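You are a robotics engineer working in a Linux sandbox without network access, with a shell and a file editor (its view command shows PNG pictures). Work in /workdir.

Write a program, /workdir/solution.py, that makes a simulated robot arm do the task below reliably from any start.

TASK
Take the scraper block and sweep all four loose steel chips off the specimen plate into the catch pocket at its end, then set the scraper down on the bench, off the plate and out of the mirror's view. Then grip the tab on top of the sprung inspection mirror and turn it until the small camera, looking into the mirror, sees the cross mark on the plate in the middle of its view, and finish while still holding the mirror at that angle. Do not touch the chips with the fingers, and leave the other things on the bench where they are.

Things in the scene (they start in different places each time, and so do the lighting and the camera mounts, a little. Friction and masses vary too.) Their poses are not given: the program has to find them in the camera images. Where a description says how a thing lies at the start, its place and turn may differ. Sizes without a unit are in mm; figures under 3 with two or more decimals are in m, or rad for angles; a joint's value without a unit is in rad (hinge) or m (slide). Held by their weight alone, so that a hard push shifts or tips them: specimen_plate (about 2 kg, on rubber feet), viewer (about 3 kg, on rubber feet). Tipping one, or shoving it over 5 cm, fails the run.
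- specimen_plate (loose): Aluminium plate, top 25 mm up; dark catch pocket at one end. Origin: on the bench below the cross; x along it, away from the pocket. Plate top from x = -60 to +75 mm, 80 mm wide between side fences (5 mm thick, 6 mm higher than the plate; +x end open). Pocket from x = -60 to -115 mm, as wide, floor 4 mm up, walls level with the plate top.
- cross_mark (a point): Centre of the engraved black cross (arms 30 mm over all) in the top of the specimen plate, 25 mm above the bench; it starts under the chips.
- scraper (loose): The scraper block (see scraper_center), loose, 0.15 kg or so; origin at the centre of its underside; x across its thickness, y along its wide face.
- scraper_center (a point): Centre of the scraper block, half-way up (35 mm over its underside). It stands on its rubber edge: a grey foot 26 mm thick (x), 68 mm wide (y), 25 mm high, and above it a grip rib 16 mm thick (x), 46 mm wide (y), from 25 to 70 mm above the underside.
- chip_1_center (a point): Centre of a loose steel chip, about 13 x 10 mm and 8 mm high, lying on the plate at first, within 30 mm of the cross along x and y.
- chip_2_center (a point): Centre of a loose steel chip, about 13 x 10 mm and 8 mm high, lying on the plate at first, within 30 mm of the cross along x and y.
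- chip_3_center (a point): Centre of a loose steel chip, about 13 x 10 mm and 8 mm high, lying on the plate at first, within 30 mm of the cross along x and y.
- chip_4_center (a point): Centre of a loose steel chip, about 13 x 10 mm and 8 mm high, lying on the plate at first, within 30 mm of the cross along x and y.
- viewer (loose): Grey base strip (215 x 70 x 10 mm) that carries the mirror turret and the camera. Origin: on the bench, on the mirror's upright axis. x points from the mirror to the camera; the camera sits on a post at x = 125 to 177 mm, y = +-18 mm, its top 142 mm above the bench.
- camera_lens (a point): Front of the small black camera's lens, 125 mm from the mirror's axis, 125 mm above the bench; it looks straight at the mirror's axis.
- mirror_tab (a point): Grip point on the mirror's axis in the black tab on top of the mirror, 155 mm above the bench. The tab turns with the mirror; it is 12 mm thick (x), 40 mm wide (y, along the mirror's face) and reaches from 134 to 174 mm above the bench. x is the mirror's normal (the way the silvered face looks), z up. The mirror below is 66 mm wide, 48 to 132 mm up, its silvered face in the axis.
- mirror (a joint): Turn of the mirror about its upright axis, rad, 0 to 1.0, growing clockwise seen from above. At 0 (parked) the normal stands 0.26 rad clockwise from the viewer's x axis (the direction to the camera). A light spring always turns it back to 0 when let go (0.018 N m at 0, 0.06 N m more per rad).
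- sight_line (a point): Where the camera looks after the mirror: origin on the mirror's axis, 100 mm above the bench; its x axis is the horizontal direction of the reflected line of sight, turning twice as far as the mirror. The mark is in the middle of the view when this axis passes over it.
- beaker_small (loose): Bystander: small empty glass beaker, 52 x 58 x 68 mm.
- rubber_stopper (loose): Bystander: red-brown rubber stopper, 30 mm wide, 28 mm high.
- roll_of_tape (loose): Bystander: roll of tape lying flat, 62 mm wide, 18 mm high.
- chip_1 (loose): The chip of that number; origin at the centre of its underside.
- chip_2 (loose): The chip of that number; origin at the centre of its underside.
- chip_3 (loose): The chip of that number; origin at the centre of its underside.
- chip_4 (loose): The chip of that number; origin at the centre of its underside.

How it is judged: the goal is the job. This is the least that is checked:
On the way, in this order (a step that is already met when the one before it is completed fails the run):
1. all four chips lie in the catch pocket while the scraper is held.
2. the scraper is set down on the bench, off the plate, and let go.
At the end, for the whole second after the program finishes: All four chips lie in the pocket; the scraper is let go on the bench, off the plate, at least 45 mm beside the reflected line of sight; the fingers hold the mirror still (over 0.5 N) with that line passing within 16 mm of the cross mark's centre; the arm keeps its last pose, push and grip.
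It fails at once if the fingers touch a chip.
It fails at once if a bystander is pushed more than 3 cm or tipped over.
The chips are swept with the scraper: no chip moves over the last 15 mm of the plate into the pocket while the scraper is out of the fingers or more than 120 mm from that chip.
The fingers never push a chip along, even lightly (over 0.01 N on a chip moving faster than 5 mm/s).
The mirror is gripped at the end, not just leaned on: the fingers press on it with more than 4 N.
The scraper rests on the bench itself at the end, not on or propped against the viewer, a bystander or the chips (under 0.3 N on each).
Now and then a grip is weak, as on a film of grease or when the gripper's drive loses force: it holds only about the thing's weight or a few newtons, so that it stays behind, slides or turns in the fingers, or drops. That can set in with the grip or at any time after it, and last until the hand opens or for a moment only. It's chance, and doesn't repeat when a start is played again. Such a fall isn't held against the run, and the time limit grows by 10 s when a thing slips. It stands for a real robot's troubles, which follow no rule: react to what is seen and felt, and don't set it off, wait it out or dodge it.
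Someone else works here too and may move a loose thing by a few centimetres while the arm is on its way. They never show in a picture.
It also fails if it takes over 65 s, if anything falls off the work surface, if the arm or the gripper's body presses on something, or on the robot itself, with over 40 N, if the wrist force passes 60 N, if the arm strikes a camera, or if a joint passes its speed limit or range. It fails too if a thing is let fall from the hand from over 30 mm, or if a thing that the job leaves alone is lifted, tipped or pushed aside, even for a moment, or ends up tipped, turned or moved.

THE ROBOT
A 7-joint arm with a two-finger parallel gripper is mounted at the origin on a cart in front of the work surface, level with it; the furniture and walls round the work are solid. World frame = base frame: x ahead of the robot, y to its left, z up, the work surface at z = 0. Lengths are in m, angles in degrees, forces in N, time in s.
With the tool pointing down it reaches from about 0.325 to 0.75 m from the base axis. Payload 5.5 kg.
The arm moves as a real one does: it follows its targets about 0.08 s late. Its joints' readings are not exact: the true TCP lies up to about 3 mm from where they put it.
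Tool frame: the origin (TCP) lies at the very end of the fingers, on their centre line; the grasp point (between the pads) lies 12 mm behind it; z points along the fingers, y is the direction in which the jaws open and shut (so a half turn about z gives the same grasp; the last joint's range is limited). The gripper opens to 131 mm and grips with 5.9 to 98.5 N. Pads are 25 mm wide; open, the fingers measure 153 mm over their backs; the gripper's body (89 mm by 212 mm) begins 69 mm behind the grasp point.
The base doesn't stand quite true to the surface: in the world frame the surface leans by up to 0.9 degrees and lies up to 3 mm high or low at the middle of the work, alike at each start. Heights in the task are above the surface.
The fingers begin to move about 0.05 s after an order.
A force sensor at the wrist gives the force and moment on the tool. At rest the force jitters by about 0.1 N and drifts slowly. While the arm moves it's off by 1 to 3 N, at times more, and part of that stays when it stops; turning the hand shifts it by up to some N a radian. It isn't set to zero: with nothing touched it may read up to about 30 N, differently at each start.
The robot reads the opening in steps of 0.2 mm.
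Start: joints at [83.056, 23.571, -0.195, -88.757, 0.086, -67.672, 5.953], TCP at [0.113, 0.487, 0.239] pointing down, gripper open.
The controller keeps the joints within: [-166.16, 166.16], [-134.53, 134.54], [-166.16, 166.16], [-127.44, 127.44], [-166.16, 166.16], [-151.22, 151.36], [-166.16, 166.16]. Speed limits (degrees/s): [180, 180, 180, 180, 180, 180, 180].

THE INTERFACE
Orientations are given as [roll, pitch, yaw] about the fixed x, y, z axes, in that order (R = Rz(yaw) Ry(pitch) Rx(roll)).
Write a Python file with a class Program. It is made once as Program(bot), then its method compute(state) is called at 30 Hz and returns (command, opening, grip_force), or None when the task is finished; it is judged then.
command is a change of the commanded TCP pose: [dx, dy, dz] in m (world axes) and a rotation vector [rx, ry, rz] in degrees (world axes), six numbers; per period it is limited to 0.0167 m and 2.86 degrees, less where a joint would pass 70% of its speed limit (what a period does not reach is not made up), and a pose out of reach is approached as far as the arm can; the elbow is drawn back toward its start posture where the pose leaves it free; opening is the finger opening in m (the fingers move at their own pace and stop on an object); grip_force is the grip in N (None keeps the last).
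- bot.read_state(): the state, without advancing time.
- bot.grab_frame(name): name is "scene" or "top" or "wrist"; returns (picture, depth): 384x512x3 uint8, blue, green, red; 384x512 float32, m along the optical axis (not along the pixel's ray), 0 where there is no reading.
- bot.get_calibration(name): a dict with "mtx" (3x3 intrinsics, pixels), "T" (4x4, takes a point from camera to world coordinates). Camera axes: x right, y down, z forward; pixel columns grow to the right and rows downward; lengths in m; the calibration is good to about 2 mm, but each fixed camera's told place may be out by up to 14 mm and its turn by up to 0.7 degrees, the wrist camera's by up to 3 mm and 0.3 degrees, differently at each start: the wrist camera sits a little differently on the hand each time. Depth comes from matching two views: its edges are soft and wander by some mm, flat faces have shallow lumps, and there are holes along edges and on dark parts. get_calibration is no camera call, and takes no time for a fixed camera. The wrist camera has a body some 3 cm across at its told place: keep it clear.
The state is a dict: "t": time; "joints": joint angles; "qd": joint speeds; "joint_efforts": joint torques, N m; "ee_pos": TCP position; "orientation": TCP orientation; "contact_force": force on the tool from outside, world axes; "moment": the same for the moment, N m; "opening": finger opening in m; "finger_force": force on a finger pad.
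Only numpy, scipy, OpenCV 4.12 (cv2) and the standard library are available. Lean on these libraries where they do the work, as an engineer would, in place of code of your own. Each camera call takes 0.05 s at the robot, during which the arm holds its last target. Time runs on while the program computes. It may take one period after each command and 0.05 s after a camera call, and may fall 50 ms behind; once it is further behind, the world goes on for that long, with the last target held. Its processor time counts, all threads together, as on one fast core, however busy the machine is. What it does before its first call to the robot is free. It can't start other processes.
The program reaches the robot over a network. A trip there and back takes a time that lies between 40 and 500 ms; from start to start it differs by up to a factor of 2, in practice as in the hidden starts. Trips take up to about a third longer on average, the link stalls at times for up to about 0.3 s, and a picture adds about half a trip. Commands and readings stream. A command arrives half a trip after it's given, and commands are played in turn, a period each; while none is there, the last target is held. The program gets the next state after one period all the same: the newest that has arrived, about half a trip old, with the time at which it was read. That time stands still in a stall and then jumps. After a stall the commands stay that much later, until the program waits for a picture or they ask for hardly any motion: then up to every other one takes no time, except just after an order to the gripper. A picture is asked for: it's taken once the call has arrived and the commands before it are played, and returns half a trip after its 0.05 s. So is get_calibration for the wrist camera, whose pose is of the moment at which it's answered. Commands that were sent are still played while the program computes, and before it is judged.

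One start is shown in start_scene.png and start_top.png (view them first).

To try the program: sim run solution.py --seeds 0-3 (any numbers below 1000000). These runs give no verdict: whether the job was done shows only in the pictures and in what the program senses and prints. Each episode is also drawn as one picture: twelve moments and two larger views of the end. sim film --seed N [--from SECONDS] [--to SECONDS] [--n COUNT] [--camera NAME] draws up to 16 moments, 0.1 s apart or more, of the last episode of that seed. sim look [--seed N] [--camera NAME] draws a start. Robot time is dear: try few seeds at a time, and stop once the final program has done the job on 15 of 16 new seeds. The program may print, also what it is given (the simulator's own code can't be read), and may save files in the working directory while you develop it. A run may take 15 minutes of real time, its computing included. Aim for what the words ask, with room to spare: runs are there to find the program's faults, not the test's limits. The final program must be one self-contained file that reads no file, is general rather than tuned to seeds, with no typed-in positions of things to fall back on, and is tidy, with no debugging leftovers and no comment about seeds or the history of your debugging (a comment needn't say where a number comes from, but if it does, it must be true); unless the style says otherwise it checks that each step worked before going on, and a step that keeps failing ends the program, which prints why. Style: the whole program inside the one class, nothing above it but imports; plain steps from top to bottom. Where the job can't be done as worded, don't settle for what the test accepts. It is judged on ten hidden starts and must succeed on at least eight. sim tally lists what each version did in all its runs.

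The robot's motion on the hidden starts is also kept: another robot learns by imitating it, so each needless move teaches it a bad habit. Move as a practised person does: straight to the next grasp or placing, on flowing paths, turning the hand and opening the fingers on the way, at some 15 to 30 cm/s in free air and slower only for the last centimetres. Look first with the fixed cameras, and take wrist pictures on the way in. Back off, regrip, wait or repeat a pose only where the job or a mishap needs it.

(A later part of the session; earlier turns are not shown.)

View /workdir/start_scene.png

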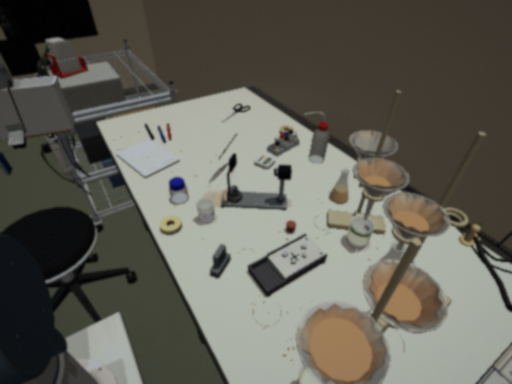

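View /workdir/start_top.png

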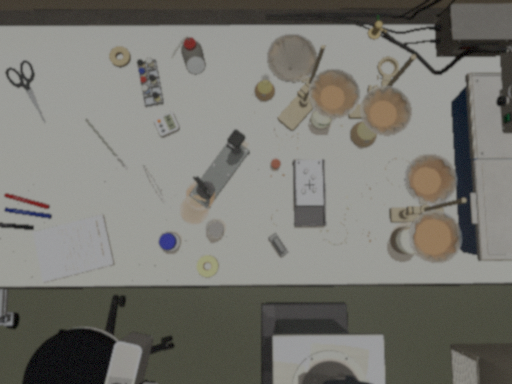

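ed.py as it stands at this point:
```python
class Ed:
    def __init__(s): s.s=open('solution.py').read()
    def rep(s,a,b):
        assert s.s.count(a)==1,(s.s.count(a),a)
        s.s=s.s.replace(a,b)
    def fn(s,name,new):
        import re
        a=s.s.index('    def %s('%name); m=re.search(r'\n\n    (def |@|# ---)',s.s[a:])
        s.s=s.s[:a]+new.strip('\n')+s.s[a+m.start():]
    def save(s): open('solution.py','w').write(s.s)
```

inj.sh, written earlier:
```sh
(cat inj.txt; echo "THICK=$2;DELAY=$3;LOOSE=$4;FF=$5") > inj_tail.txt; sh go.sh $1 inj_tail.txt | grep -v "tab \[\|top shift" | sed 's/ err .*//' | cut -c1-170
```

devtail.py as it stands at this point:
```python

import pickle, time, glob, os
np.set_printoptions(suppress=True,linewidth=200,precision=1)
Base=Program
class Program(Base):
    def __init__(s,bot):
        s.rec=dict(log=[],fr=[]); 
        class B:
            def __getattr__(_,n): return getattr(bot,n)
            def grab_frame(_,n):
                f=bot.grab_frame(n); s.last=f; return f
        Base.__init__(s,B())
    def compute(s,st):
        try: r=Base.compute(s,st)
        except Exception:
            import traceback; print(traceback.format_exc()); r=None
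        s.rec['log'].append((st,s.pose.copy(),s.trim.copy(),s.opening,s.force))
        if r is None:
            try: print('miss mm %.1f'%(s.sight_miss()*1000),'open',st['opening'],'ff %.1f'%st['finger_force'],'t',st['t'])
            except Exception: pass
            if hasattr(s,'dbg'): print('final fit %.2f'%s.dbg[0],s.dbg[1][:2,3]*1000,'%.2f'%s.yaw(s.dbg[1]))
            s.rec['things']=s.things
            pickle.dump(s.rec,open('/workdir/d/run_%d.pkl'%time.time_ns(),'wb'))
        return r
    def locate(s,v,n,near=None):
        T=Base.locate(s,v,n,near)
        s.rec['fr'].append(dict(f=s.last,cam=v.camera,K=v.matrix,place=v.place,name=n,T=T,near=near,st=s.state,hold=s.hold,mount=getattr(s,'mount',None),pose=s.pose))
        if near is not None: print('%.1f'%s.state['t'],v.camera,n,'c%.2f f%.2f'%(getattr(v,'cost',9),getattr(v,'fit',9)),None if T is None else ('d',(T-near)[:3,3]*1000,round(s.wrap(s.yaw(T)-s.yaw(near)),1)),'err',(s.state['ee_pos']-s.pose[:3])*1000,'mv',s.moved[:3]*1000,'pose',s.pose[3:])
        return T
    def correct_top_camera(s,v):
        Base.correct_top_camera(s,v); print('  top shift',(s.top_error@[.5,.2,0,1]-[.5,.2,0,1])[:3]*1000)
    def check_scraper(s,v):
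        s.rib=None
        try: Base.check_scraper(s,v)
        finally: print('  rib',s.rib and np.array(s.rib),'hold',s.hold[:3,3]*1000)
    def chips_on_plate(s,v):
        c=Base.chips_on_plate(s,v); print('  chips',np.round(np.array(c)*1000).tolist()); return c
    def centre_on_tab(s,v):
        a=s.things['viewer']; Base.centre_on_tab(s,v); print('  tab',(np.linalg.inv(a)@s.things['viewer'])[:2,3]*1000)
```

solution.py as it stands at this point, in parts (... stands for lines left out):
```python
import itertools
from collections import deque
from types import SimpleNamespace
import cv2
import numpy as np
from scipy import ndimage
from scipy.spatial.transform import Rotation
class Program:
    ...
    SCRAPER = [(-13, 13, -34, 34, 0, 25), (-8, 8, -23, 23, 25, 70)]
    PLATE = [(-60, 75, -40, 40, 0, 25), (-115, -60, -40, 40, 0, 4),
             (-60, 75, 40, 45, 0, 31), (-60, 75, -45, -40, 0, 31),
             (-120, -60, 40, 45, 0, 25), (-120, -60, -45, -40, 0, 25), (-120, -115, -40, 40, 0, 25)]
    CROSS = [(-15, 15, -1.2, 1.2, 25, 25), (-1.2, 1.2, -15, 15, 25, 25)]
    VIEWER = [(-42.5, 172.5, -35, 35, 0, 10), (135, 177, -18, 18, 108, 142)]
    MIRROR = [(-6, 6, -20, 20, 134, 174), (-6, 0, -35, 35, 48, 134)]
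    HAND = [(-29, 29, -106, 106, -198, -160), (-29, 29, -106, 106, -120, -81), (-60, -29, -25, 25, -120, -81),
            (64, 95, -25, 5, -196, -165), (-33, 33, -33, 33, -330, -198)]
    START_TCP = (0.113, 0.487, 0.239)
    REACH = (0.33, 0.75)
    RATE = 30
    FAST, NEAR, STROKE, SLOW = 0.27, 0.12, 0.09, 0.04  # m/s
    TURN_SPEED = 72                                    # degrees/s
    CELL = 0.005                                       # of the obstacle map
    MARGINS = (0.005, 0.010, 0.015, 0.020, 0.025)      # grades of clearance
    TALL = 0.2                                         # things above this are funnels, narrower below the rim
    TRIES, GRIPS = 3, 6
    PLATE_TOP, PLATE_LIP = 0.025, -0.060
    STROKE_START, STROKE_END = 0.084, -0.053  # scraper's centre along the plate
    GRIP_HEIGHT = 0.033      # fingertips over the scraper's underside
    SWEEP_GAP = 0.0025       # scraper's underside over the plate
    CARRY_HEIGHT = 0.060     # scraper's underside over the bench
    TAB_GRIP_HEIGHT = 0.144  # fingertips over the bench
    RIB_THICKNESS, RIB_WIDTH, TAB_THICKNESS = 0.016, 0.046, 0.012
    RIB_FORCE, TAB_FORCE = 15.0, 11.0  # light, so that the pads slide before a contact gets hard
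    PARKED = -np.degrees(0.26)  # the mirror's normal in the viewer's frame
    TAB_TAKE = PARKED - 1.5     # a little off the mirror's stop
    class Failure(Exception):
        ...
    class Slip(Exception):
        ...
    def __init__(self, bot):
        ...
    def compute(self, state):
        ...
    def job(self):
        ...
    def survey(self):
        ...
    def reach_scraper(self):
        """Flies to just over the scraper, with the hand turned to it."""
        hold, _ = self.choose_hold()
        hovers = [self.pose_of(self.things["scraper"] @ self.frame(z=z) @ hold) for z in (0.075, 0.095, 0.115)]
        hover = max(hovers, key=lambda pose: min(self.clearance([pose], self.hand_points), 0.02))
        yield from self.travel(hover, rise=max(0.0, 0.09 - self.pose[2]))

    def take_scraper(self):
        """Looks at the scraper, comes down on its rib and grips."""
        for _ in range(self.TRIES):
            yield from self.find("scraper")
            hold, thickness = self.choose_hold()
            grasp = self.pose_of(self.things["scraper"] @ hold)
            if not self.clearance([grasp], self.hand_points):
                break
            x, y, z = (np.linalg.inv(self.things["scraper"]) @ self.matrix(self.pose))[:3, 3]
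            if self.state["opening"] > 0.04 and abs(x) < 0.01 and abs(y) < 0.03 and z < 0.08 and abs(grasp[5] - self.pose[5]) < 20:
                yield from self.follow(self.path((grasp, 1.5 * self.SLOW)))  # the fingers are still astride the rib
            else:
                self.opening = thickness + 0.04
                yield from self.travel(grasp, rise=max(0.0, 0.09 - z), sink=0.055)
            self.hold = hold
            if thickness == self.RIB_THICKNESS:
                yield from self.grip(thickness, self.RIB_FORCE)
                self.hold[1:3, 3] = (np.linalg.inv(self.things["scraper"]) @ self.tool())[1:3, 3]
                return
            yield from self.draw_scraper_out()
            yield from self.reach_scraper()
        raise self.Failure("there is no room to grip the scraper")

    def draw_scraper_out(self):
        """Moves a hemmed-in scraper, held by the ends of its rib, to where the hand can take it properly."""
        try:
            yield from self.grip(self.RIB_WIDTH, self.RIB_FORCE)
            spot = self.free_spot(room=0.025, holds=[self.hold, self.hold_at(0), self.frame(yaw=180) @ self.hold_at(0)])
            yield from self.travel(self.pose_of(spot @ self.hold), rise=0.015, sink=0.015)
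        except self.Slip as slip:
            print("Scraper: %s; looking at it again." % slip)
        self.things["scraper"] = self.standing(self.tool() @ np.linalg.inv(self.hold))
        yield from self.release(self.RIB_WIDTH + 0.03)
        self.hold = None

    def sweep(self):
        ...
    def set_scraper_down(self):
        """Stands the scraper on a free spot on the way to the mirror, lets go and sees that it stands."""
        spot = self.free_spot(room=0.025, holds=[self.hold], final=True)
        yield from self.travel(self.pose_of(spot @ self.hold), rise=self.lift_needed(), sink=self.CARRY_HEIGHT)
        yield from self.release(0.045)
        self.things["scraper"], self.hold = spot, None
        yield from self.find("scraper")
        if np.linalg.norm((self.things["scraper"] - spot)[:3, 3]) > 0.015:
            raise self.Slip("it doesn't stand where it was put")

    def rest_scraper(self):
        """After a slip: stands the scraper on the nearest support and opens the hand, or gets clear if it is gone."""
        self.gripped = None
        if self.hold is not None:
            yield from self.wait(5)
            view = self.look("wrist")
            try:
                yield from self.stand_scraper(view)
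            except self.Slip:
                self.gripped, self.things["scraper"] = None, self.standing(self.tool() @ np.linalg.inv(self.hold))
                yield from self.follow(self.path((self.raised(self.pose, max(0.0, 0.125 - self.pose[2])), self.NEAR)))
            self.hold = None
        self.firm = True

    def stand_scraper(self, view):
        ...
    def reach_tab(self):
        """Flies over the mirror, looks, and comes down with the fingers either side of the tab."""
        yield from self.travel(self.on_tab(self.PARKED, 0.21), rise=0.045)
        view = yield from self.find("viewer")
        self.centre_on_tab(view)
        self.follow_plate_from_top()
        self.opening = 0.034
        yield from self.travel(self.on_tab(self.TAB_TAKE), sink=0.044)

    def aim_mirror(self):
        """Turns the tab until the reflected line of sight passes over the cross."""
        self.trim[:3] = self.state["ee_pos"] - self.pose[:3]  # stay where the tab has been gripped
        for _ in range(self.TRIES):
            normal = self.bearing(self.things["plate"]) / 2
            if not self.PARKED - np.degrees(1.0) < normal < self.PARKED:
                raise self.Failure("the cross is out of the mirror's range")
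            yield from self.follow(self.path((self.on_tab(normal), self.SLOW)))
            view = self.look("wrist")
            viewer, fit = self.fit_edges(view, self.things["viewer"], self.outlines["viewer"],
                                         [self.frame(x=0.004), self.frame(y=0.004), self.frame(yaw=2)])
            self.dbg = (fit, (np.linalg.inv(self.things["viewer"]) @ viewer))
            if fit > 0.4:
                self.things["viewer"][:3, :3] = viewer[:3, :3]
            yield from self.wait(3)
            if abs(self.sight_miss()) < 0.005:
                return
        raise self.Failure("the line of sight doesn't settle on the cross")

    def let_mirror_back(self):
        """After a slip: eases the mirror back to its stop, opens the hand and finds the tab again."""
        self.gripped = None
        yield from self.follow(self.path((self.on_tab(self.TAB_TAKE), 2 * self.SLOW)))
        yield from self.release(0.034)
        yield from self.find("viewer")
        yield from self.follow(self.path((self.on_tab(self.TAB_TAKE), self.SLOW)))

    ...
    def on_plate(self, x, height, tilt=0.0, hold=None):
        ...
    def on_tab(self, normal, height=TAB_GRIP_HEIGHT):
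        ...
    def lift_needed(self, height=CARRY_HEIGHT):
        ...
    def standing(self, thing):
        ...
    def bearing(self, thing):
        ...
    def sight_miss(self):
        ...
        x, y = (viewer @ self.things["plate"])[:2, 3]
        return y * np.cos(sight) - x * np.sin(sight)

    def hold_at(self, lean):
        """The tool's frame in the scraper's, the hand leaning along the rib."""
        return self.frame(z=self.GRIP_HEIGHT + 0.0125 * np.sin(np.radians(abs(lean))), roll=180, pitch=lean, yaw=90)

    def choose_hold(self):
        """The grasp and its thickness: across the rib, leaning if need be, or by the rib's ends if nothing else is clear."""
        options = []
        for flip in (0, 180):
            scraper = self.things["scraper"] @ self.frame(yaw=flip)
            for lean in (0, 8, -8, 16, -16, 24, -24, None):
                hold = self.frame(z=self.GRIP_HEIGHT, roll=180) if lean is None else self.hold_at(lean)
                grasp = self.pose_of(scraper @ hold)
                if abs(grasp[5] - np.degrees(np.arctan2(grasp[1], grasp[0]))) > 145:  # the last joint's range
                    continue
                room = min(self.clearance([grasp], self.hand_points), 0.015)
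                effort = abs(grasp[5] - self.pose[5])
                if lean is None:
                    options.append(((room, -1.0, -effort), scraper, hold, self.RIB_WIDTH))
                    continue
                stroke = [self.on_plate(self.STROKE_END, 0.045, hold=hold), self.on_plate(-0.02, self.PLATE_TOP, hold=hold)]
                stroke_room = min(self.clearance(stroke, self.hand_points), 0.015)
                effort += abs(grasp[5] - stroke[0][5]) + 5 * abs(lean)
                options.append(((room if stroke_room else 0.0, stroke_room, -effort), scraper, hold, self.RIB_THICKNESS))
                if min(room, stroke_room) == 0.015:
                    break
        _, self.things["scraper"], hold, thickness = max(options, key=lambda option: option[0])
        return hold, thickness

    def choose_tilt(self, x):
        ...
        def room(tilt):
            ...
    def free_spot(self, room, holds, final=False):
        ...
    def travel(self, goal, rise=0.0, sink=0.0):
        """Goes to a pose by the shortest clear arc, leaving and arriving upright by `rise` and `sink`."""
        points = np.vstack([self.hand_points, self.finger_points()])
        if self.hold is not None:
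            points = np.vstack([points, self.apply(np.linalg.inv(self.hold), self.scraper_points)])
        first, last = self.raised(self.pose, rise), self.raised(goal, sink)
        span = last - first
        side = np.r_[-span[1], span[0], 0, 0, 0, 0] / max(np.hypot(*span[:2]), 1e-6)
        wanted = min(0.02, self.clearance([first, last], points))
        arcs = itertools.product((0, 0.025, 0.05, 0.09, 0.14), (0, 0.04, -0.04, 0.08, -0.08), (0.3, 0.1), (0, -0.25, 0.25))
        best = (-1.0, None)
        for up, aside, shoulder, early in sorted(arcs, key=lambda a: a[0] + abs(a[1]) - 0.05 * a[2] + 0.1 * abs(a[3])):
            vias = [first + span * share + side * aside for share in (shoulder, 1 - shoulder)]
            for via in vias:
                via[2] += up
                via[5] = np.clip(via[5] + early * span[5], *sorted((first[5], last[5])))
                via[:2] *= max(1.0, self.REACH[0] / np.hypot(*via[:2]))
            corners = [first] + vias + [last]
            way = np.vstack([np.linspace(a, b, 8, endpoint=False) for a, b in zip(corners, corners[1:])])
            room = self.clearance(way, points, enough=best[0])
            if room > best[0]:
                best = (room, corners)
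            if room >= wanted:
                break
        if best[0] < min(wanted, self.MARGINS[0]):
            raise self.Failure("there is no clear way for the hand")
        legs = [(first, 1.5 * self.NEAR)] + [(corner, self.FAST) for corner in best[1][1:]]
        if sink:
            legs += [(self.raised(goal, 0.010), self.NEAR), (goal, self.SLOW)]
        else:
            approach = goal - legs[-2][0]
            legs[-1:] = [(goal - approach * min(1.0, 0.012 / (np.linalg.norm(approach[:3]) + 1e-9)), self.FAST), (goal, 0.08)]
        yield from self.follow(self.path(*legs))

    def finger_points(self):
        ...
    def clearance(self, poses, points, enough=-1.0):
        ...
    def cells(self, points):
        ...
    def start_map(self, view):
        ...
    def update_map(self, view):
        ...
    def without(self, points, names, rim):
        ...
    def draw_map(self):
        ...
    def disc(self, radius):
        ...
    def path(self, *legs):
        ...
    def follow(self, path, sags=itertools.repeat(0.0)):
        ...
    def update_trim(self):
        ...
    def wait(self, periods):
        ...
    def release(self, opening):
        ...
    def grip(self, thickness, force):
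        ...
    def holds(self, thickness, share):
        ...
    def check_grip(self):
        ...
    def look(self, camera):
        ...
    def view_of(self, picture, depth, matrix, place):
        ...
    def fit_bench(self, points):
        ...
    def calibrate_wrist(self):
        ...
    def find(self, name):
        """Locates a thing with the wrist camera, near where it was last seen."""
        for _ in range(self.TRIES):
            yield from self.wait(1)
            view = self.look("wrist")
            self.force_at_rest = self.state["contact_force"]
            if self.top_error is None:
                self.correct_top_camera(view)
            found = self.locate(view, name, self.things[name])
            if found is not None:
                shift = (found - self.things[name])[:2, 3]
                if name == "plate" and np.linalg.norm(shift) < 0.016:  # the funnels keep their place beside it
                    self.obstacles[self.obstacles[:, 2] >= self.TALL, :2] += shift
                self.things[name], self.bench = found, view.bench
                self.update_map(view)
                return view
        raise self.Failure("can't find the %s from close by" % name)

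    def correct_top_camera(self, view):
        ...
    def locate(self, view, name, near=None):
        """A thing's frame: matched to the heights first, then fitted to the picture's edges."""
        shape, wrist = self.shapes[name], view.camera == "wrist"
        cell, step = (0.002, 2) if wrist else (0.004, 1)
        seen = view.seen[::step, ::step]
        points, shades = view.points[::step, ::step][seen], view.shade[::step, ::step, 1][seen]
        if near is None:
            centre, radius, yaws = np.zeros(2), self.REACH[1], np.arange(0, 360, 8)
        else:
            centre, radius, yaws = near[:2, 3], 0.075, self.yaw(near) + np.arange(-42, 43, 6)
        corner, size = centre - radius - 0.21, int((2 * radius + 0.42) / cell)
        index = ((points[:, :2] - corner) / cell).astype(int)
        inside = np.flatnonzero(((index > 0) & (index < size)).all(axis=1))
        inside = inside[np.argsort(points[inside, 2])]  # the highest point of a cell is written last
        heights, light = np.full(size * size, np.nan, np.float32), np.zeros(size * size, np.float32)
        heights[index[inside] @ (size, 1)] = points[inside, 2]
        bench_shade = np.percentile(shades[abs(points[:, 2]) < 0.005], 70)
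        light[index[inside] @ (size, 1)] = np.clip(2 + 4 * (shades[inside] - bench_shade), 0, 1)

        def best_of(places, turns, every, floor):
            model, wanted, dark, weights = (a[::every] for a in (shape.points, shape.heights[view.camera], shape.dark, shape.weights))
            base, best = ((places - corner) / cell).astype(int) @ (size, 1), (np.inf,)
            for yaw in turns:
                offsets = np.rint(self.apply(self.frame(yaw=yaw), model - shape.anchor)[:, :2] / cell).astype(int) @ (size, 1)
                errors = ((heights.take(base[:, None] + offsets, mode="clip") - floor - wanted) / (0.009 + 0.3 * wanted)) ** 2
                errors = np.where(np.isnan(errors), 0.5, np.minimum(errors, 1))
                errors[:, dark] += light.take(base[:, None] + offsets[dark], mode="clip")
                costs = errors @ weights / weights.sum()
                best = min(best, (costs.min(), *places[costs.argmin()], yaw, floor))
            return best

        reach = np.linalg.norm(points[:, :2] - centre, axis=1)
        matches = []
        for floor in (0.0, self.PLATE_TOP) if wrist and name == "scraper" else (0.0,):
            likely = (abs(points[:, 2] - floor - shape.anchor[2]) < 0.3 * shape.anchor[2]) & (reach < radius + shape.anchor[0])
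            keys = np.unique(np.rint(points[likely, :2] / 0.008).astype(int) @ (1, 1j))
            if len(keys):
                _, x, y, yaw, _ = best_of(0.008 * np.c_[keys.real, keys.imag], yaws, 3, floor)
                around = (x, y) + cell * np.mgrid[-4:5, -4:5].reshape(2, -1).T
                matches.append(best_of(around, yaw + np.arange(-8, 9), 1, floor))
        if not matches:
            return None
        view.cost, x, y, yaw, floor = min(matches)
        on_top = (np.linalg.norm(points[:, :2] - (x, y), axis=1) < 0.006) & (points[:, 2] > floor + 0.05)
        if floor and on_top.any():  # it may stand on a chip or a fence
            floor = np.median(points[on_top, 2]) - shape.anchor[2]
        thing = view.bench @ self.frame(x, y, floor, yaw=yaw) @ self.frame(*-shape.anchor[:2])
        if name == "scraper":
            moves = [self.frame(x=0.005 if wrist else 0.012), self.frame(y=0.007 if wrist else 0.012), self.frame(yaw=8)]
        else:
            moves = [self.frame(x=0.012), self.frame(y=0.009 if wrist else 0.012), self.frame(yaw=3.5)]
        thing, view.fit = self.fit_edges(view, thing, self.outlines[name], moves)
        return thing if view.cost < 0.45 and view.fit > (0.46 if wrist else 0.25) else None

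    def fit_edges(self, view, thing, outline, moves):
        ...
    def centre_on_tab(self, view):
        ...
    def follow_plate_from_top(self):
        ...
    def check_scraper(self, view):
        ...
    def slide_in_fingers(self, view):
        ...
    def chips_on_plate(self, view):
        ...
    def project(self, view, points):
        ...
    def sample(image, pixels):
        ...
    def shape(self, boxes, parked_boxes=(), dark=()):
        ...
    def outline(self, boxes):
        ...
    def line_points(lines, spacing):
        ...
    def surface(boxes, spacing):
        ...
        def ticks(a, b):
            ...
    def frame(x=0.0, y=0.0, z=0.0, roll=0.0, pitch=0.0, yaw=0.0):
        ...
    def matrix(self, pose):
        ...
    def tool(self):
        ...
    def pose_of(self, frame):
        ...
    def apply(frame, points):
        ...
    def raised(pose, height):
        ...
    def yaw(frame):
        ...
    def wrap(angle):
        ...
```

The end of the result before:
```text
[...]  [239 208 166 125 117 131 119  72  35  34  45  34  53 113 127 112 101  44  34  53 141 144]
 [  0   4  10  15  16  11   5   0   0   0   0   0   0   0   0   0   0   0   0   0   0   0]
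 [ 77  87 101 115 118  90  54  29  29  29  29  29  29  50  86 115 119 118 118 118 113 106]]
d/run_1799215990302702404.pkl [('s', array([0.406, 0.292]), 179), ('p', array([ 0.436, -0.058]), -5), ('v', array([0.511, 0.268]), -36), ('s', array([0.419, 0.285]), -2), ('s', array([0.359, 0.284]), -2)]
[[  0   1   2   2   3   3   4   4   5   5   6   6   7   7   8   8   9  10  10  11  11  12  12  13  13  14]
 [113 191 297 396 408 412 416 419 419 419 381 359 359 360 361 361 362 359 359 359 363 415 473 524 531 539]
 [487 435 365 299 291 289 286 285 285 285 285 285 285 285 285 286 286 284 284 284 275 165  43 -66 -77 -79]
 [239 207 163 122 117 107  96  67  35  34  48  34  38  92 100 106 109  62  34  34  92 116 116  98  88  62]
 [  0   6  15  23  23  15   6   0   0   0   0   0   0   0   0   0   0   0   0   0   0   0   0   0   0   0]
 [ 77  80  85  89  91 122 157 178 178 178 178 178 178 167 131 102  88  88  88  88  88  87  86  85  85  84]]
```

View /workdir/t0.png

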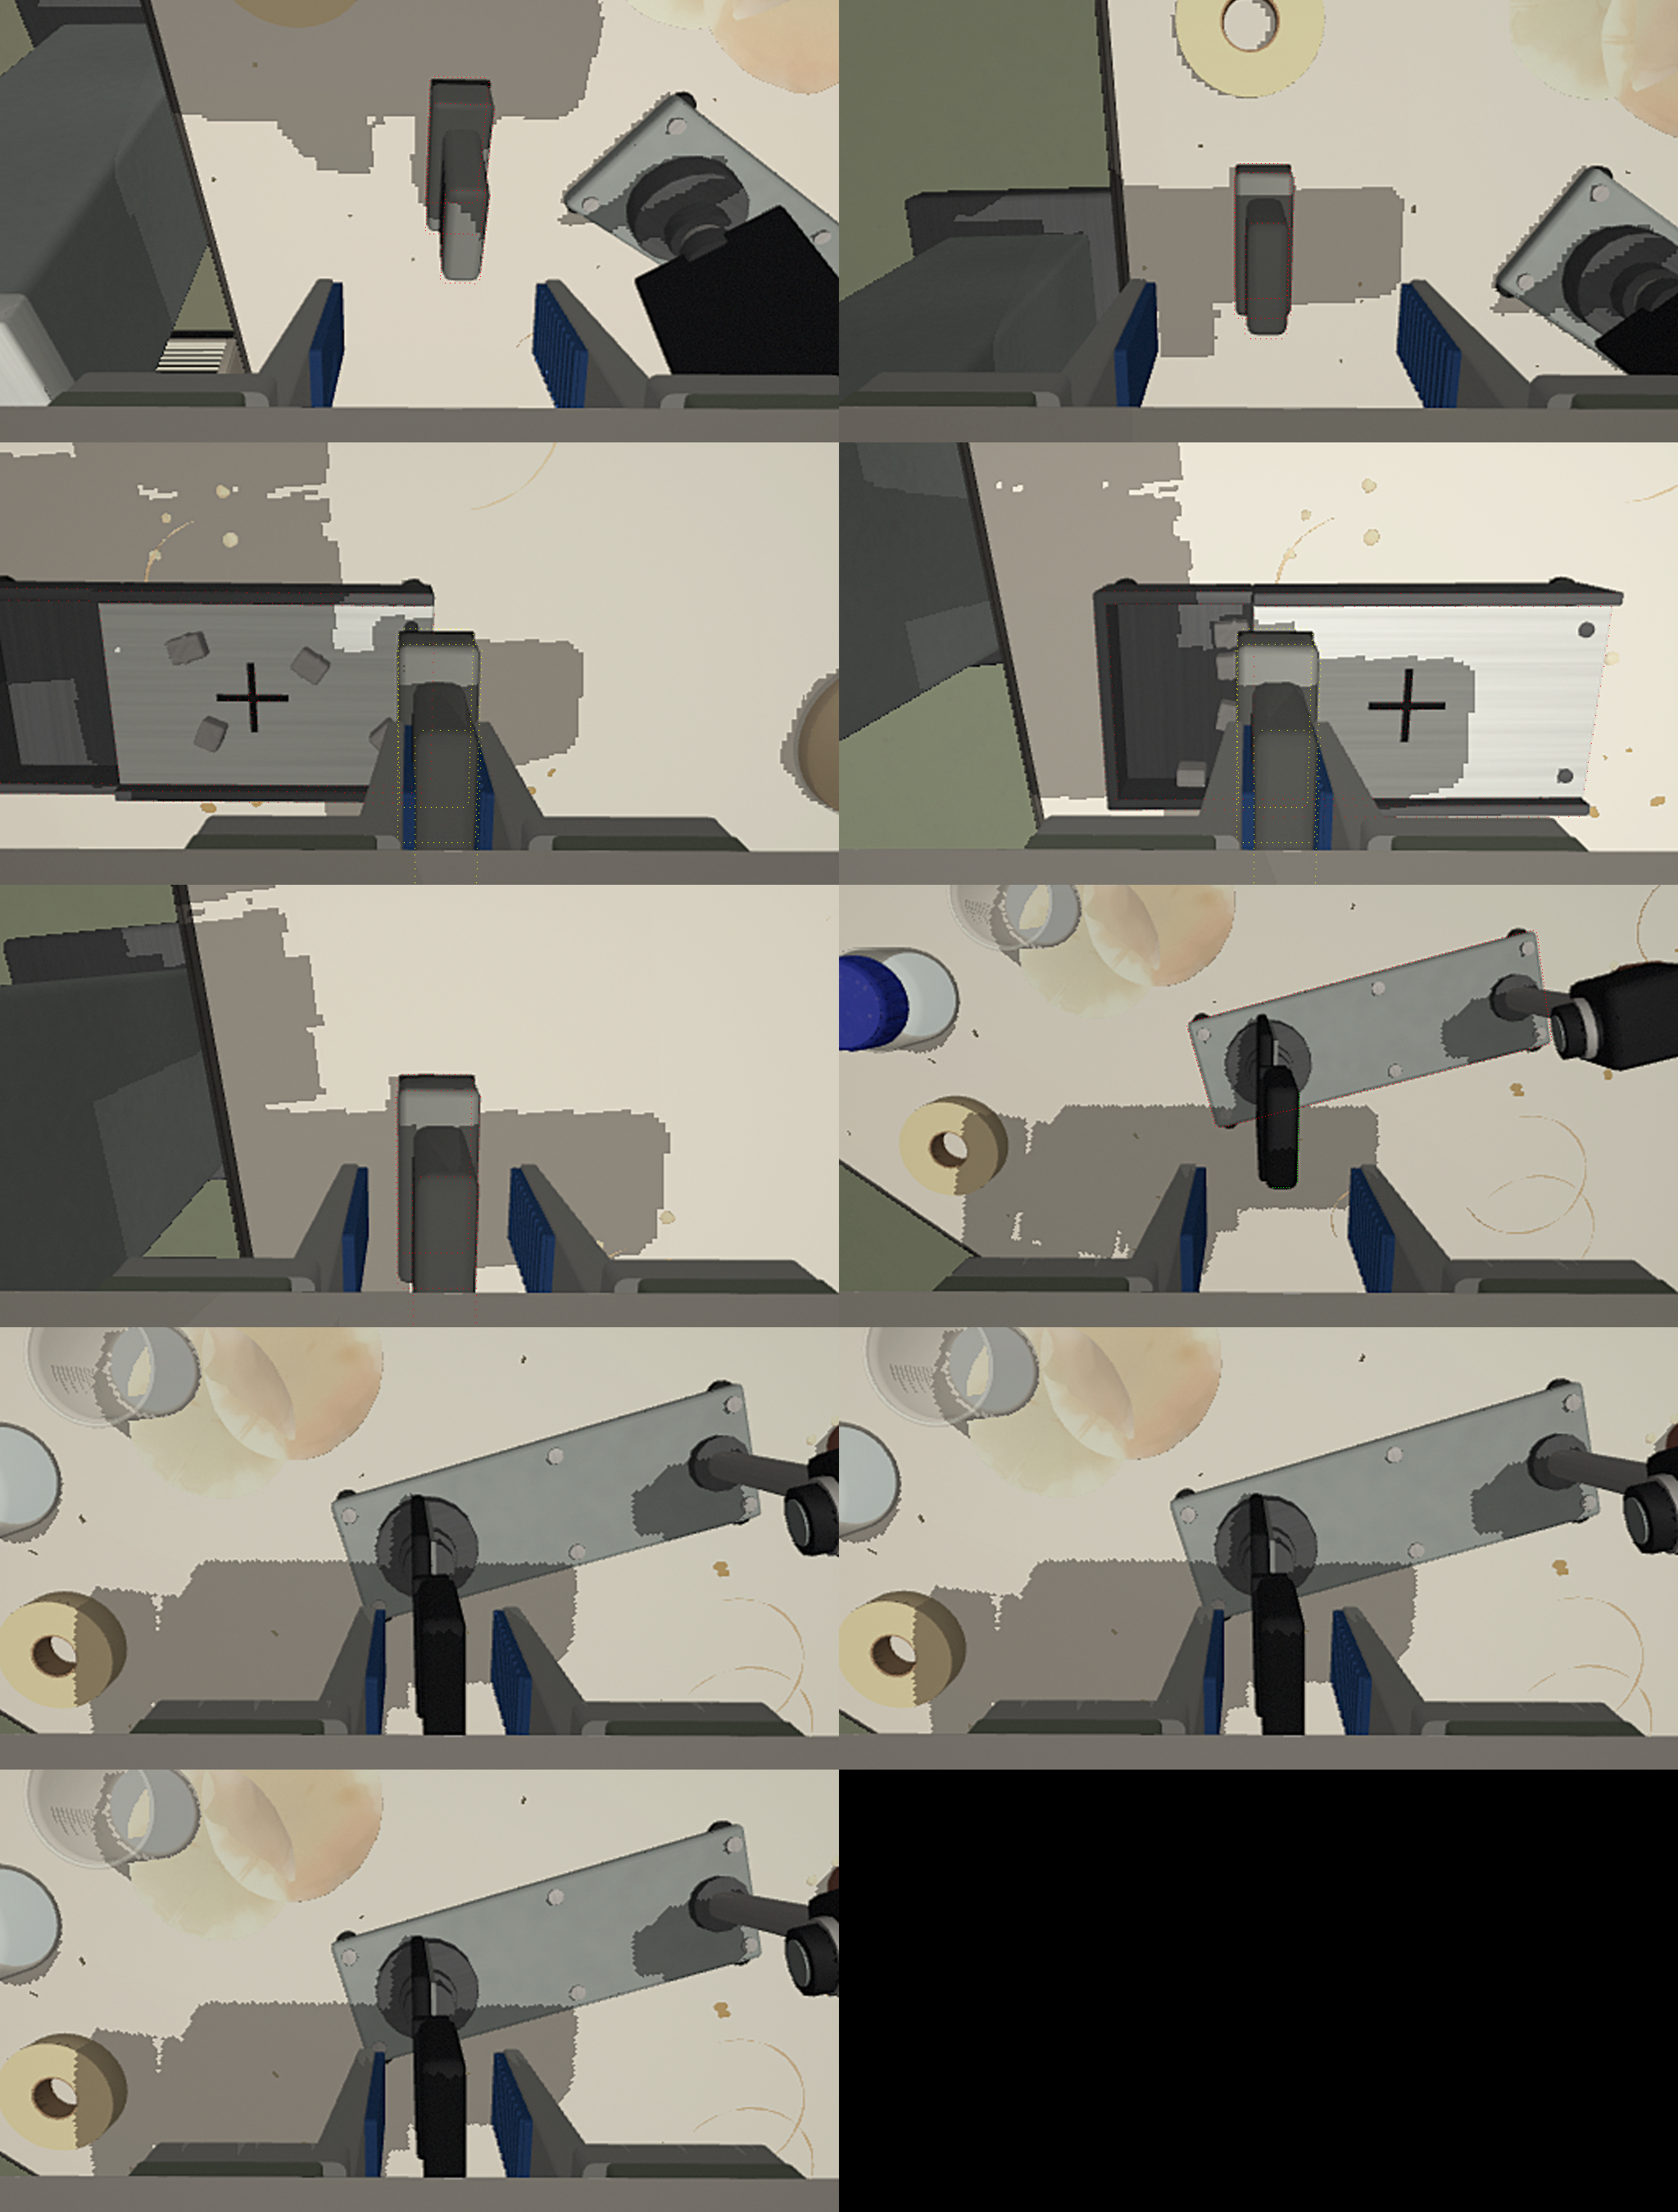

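```bash
cd /workdir; python3 - <<'E'
from ed import Ed
e=Ed()
e.rep('''            view = self.look("wrist")
            viewer, fit = self.fit_edges(view, self.things["viewer"], self.outlines["viewer"],
                                         [self.frame(x=0.004), self.frame(y=0.004), self.frame(yaw=2)])
            self.dbg = (fit, (np.linalg.inv(self.things["viewer"]) @ viewer))
            if fit > 0.4:
                self.things["viewer"][:3, :3] = viewer[:3, :3]
''','''            self.things["viewer"][:3, :3] = self.refit_viewer(self.look("wrist"), 0.004)[:3, :3]
''')
e.rep('''        yield from self.find("viewer")
        yield from self.follow(self.path((self.on_tab(self.TAB_TAKE), self.SLOW)))
''','')
e.rep("to its stop, opens the hand and finds the tab again.","to its stop and opens the hand.")
e.rep('''    def centre_on_tab(''','''    def refit_viewer(self, view, span):
        """The viewer's frame from the edges of its base, if the mirror's end of that is in the picture."""
        viewer = self.things["viewer"]
        end = self.project(view, self.apply(viewer, np.array([[-0.042, -0.03, 0.01], [-0.042, 0.03, 0.01]])))[0]
        fitted, fit = self.fit_edges(view, viewer, self.outlines["viewer"], [self.frame(x=span), self.frame(y=span), self.frame(yaw=2)])
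        return fitted if fit > 0.5 and self.sample(~view.hidden, end).any() else viewer

    def centre_on_tab(''')
e.rep('''                self.things[name], self.bench = found, view.bench
''','''                self.things[name], self.bench = found, view.bench
                if name == "scraper" and np.linalg.norm((found - self.things["viewer"])[:2, 3]) < 0.16:
                    self.things["viewer"] = self.refit_viewer(view, 0.014)
''')
e.rep("hold, _ = self.choose_hold()","hold, _ = self.choose_hold(wanted=0.015)")
e.rep("hold, thickness = self.choose_hold()","hold, thickness = self.choose_hold(wanted=0.010)")
e.rep("def choose_hold(self):","def choose_hold(self, wanted):")
e.rep("room = min(self.clearance([grasp], self.hand_points), 0.015)","room = min(self.clearance([grasp], self.hand_points), wanted)")
e.rep("if min(room, stroke_room) == 0.015:","if room == wanted and stroke_room == 0.015:")
e.rep("(0, 8, -8, 16, -16, 24, -24, None)","(0, 8, -8, 16, -16, 24, -24, 30, None)")
e.rep("radius, yaws = near[:2, 3], 0.075,","radius, yaws = near[:2, 3], 0.11 if name == \"scraper\" else 0.075,")
e.rep("(0, 0.04, -0.04, 0.08, -0.08)","(0, 0.03, -0.03, 0.06, -0.06, 0.1, -0.1)")
e.rep("        best = (-1.0, None)\n","        climb = 1.0 if self.hold is None else 2.5  # a held scraper is better kept low\n        best = (-1.0, None)\n")
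e.rep("key=lambda a: a[0] + abs","key=lambda a: climb * a[0] + abs")
e.fn('free_spot','''
    def free_spot(self, room, holds, toward=None):
        """A near place for the scraper, on the way toward a thing, that leaves the hand this room in these grasps.

        On the way to the viewer it is also well beside the line of sight.
        """
        grid = self.pose[:2] + 0.012 * np.mgrid[-20:21, -20:21].reshape(2, -1).T
        reach = np.linalg.norm(grid, axis=1)
        usable = (reach > self.REACH[0] + 0.02) & (reach < self.REACH[1] - 0.05) & (self.free_bench[self.cells(grid)] > 0.03 + room)
        if toward == "viewer":
            mirror, cross = self.things["viewer"][:2, 3], self.things["plate"][:2, 3]
            usable &= abs((grid - mirror) @ ((cross - mirror)[::-1] * (1, -1))) > 0.105 * np.linalg.norm(cross - mirror)
        grid = grid[usable]
        detour = np.linalg.norm(grid - self.pose[:2], axis=1)
        if toward:
            detour += 0.7 * np.linalg.norm(grid - self.things[toward][:2, 3], axis=1)
        yaw = self.yaw(self.matrix(self.pose) @ np.linalg.inv(self.hold))
        for x, y in grid[np.argsort(detour)]:
            spot = self.bench @ self.frame(x, y, yaw=yaw)
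            if self.clearance([self.pose_of(spot @ hold) for hold in holds], self.hand_points) >= room:
                return spot
        raise self.Failure("there is no free place for the scraper")
''')
e.rep("holds=[self.hold], final=True)",'holds=[self.hold], toward="viewer")')
e.rep("            spot = self.free_spot(room=0.025, holds=[self.hold, self.hold_at(0), self.frame(yaw=180) @ self.hold_at(0)])","            holds = [self.hold, self.hold_at(0), self.frame(yaw=180) @ self.hold_at(0)]\n            spot = self.free_spot(room=0.025, holds=holds, toward=\"plate\")")
e.save()
E
cat >> devtail.py <<'E'
    def refit_viewer(s,v,span):
        T=Base.refit_viewer(s,v,span); D=np.linalg.inv(s.things['viewer'])@T; print('  refit',D[:2,3]*1000,'%.2f'%s.yaw(D)); return T
    def choose_hold(s,wanted):
        h,t=Base.choose_hold(s,wanted)
        if t>.02 or abs(s.pose_of(h)[4])>1: print('  hold',t,round(s.pose_of(h)[4]))
        return h,t
E
sh inj.sh 16 .016 0.9 5 4.7; sh inj.sh 17 .012 0.3 0 4.7; sh inj.sh 18 .016 7.1 5 4.7
```

```text
seed 16: ran (8.42 s, 0.33 s of it while the program computed)
  peaks (forces smoothed over 0.04 s; joint_speed as a share of its limit): {'wrist_N': 5.44, 'joint_speed': 0.28}; upsets: ['scraper was moved 20 mm at 1.5 s']
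  printed:
      hold 0.016 16
    2.8 wrist scraper c0.20 f0.54 ('d', array([18. , -5.6, -0.1]), np.float64(0.4))
      refit [-2.6 -2.2] 0.38
      hold 0.016 24
    INJECT 5.325 [474.2 202.2 127.8]
    Scraper: the grip has gone weak; taking it again.
    6.7 wrist scraper c0.47 f0.29 None
    6.9 wrist scraper c0.47 f0.24 None
    7.1 wrist scraper c0.49 f0.13 None
    Stopped: can't find the scraper from close by
    miss mm -132.2 open 0.000495 ff 0.0 t 6.925
seed 16 drawn, picture: /workdir/pics/film_38_16.png
1 run
seed 17: ran (24.37 s, 0.7 s of it while the program computed)
  peaks (forces smoothed over 0.04 s; joint_speed as a share of its limit): {'wrist_N': 21.61, 'joint_speed': 0.25}
  printed:
      hold 0.016 24
    2.6 wrist scraper c0.19 f0.65 ('d', array([ 3. ,  2.8, -0. ]), np.float64(-0.4))
      refit [0.3 5.7] 0.12
      hold 0.016 30
    Scraper: the grip has gone weak; taking it again.
    6.2 wrist scraper c0.21 f0.52 ('d', array([18.9, 15.1,  0. ]), np.float64(-0.0))
      refit [-0.3 -0.4] -0.00
      hold 0.016 24
    10.4 wrist plate c0.22 f0.62 ('d', array([ 9.7, -1.9,  0.1]), np.float64(-0.2))
      rib [0. 0. 0.] hold [ 0.  -0.1 38. ]
      chips [-22.0, 25.0, -17.0, 54.0]
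    13.9 wrist plate c0.21 f0.60 ('d', array([-0. , -0.4,  0.4]), np.float64(0.1))
      chips []
      rib [-1.1  0.5 -1. ] hold [ 0.  -0.1 38. ]
    16.3 wrist scraper c0.20 f0.61 ('d', array([-1.3, -0.9,  0.3]), np.float64(-0.0))
    18.3 wrist viewer c0.27 f0.72 ('d', array([ 2.9, -1.5, -0.8]), np.float64(-0.1))
    18.5 top plate c0.22 f0.51 ('d', array([0.9, 0.2, 0.2]), np.float64(-0.4))
    INJECT 20.2083 [527.9 259.7 141.2]
    Mirror: the grip has gone weak; taking it again.
      refit [-0.2  0.4] 0.17
    Done: chips in the pocket, scraper on the bench, mirror held on the cross.
    miss mm 2.3 open 0.01188 ff 11.0 t 23.0167
seed 17 drawn, picture: /workdir/pics/film_39_17.png
1 run
seed 18: ran (5.13 s, 0.31 s of it while the program computed)
  peaks (forces smoothed over 0.04 s; joint_speed as a share of its limit): {'wrist_N': 3.67, 'joint_speed': 0.4}; upsets: ['scraper was moved 35 mm at 1.9 s']
  printed:
    3.3 wrist scraper c0.41 f0.35 None
    3.6 wrist scraper c0.37 f0.15 None
    3.8 wrist scraper c0.35 f0.15 None
    Stopped: can't find the scraper from close by
    miss mm 153.1 open 0.06006 ff 0.0 t 3.6333
seed 18 drawn, picture: /workdir/pics/film_40_18.png
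1 run
```

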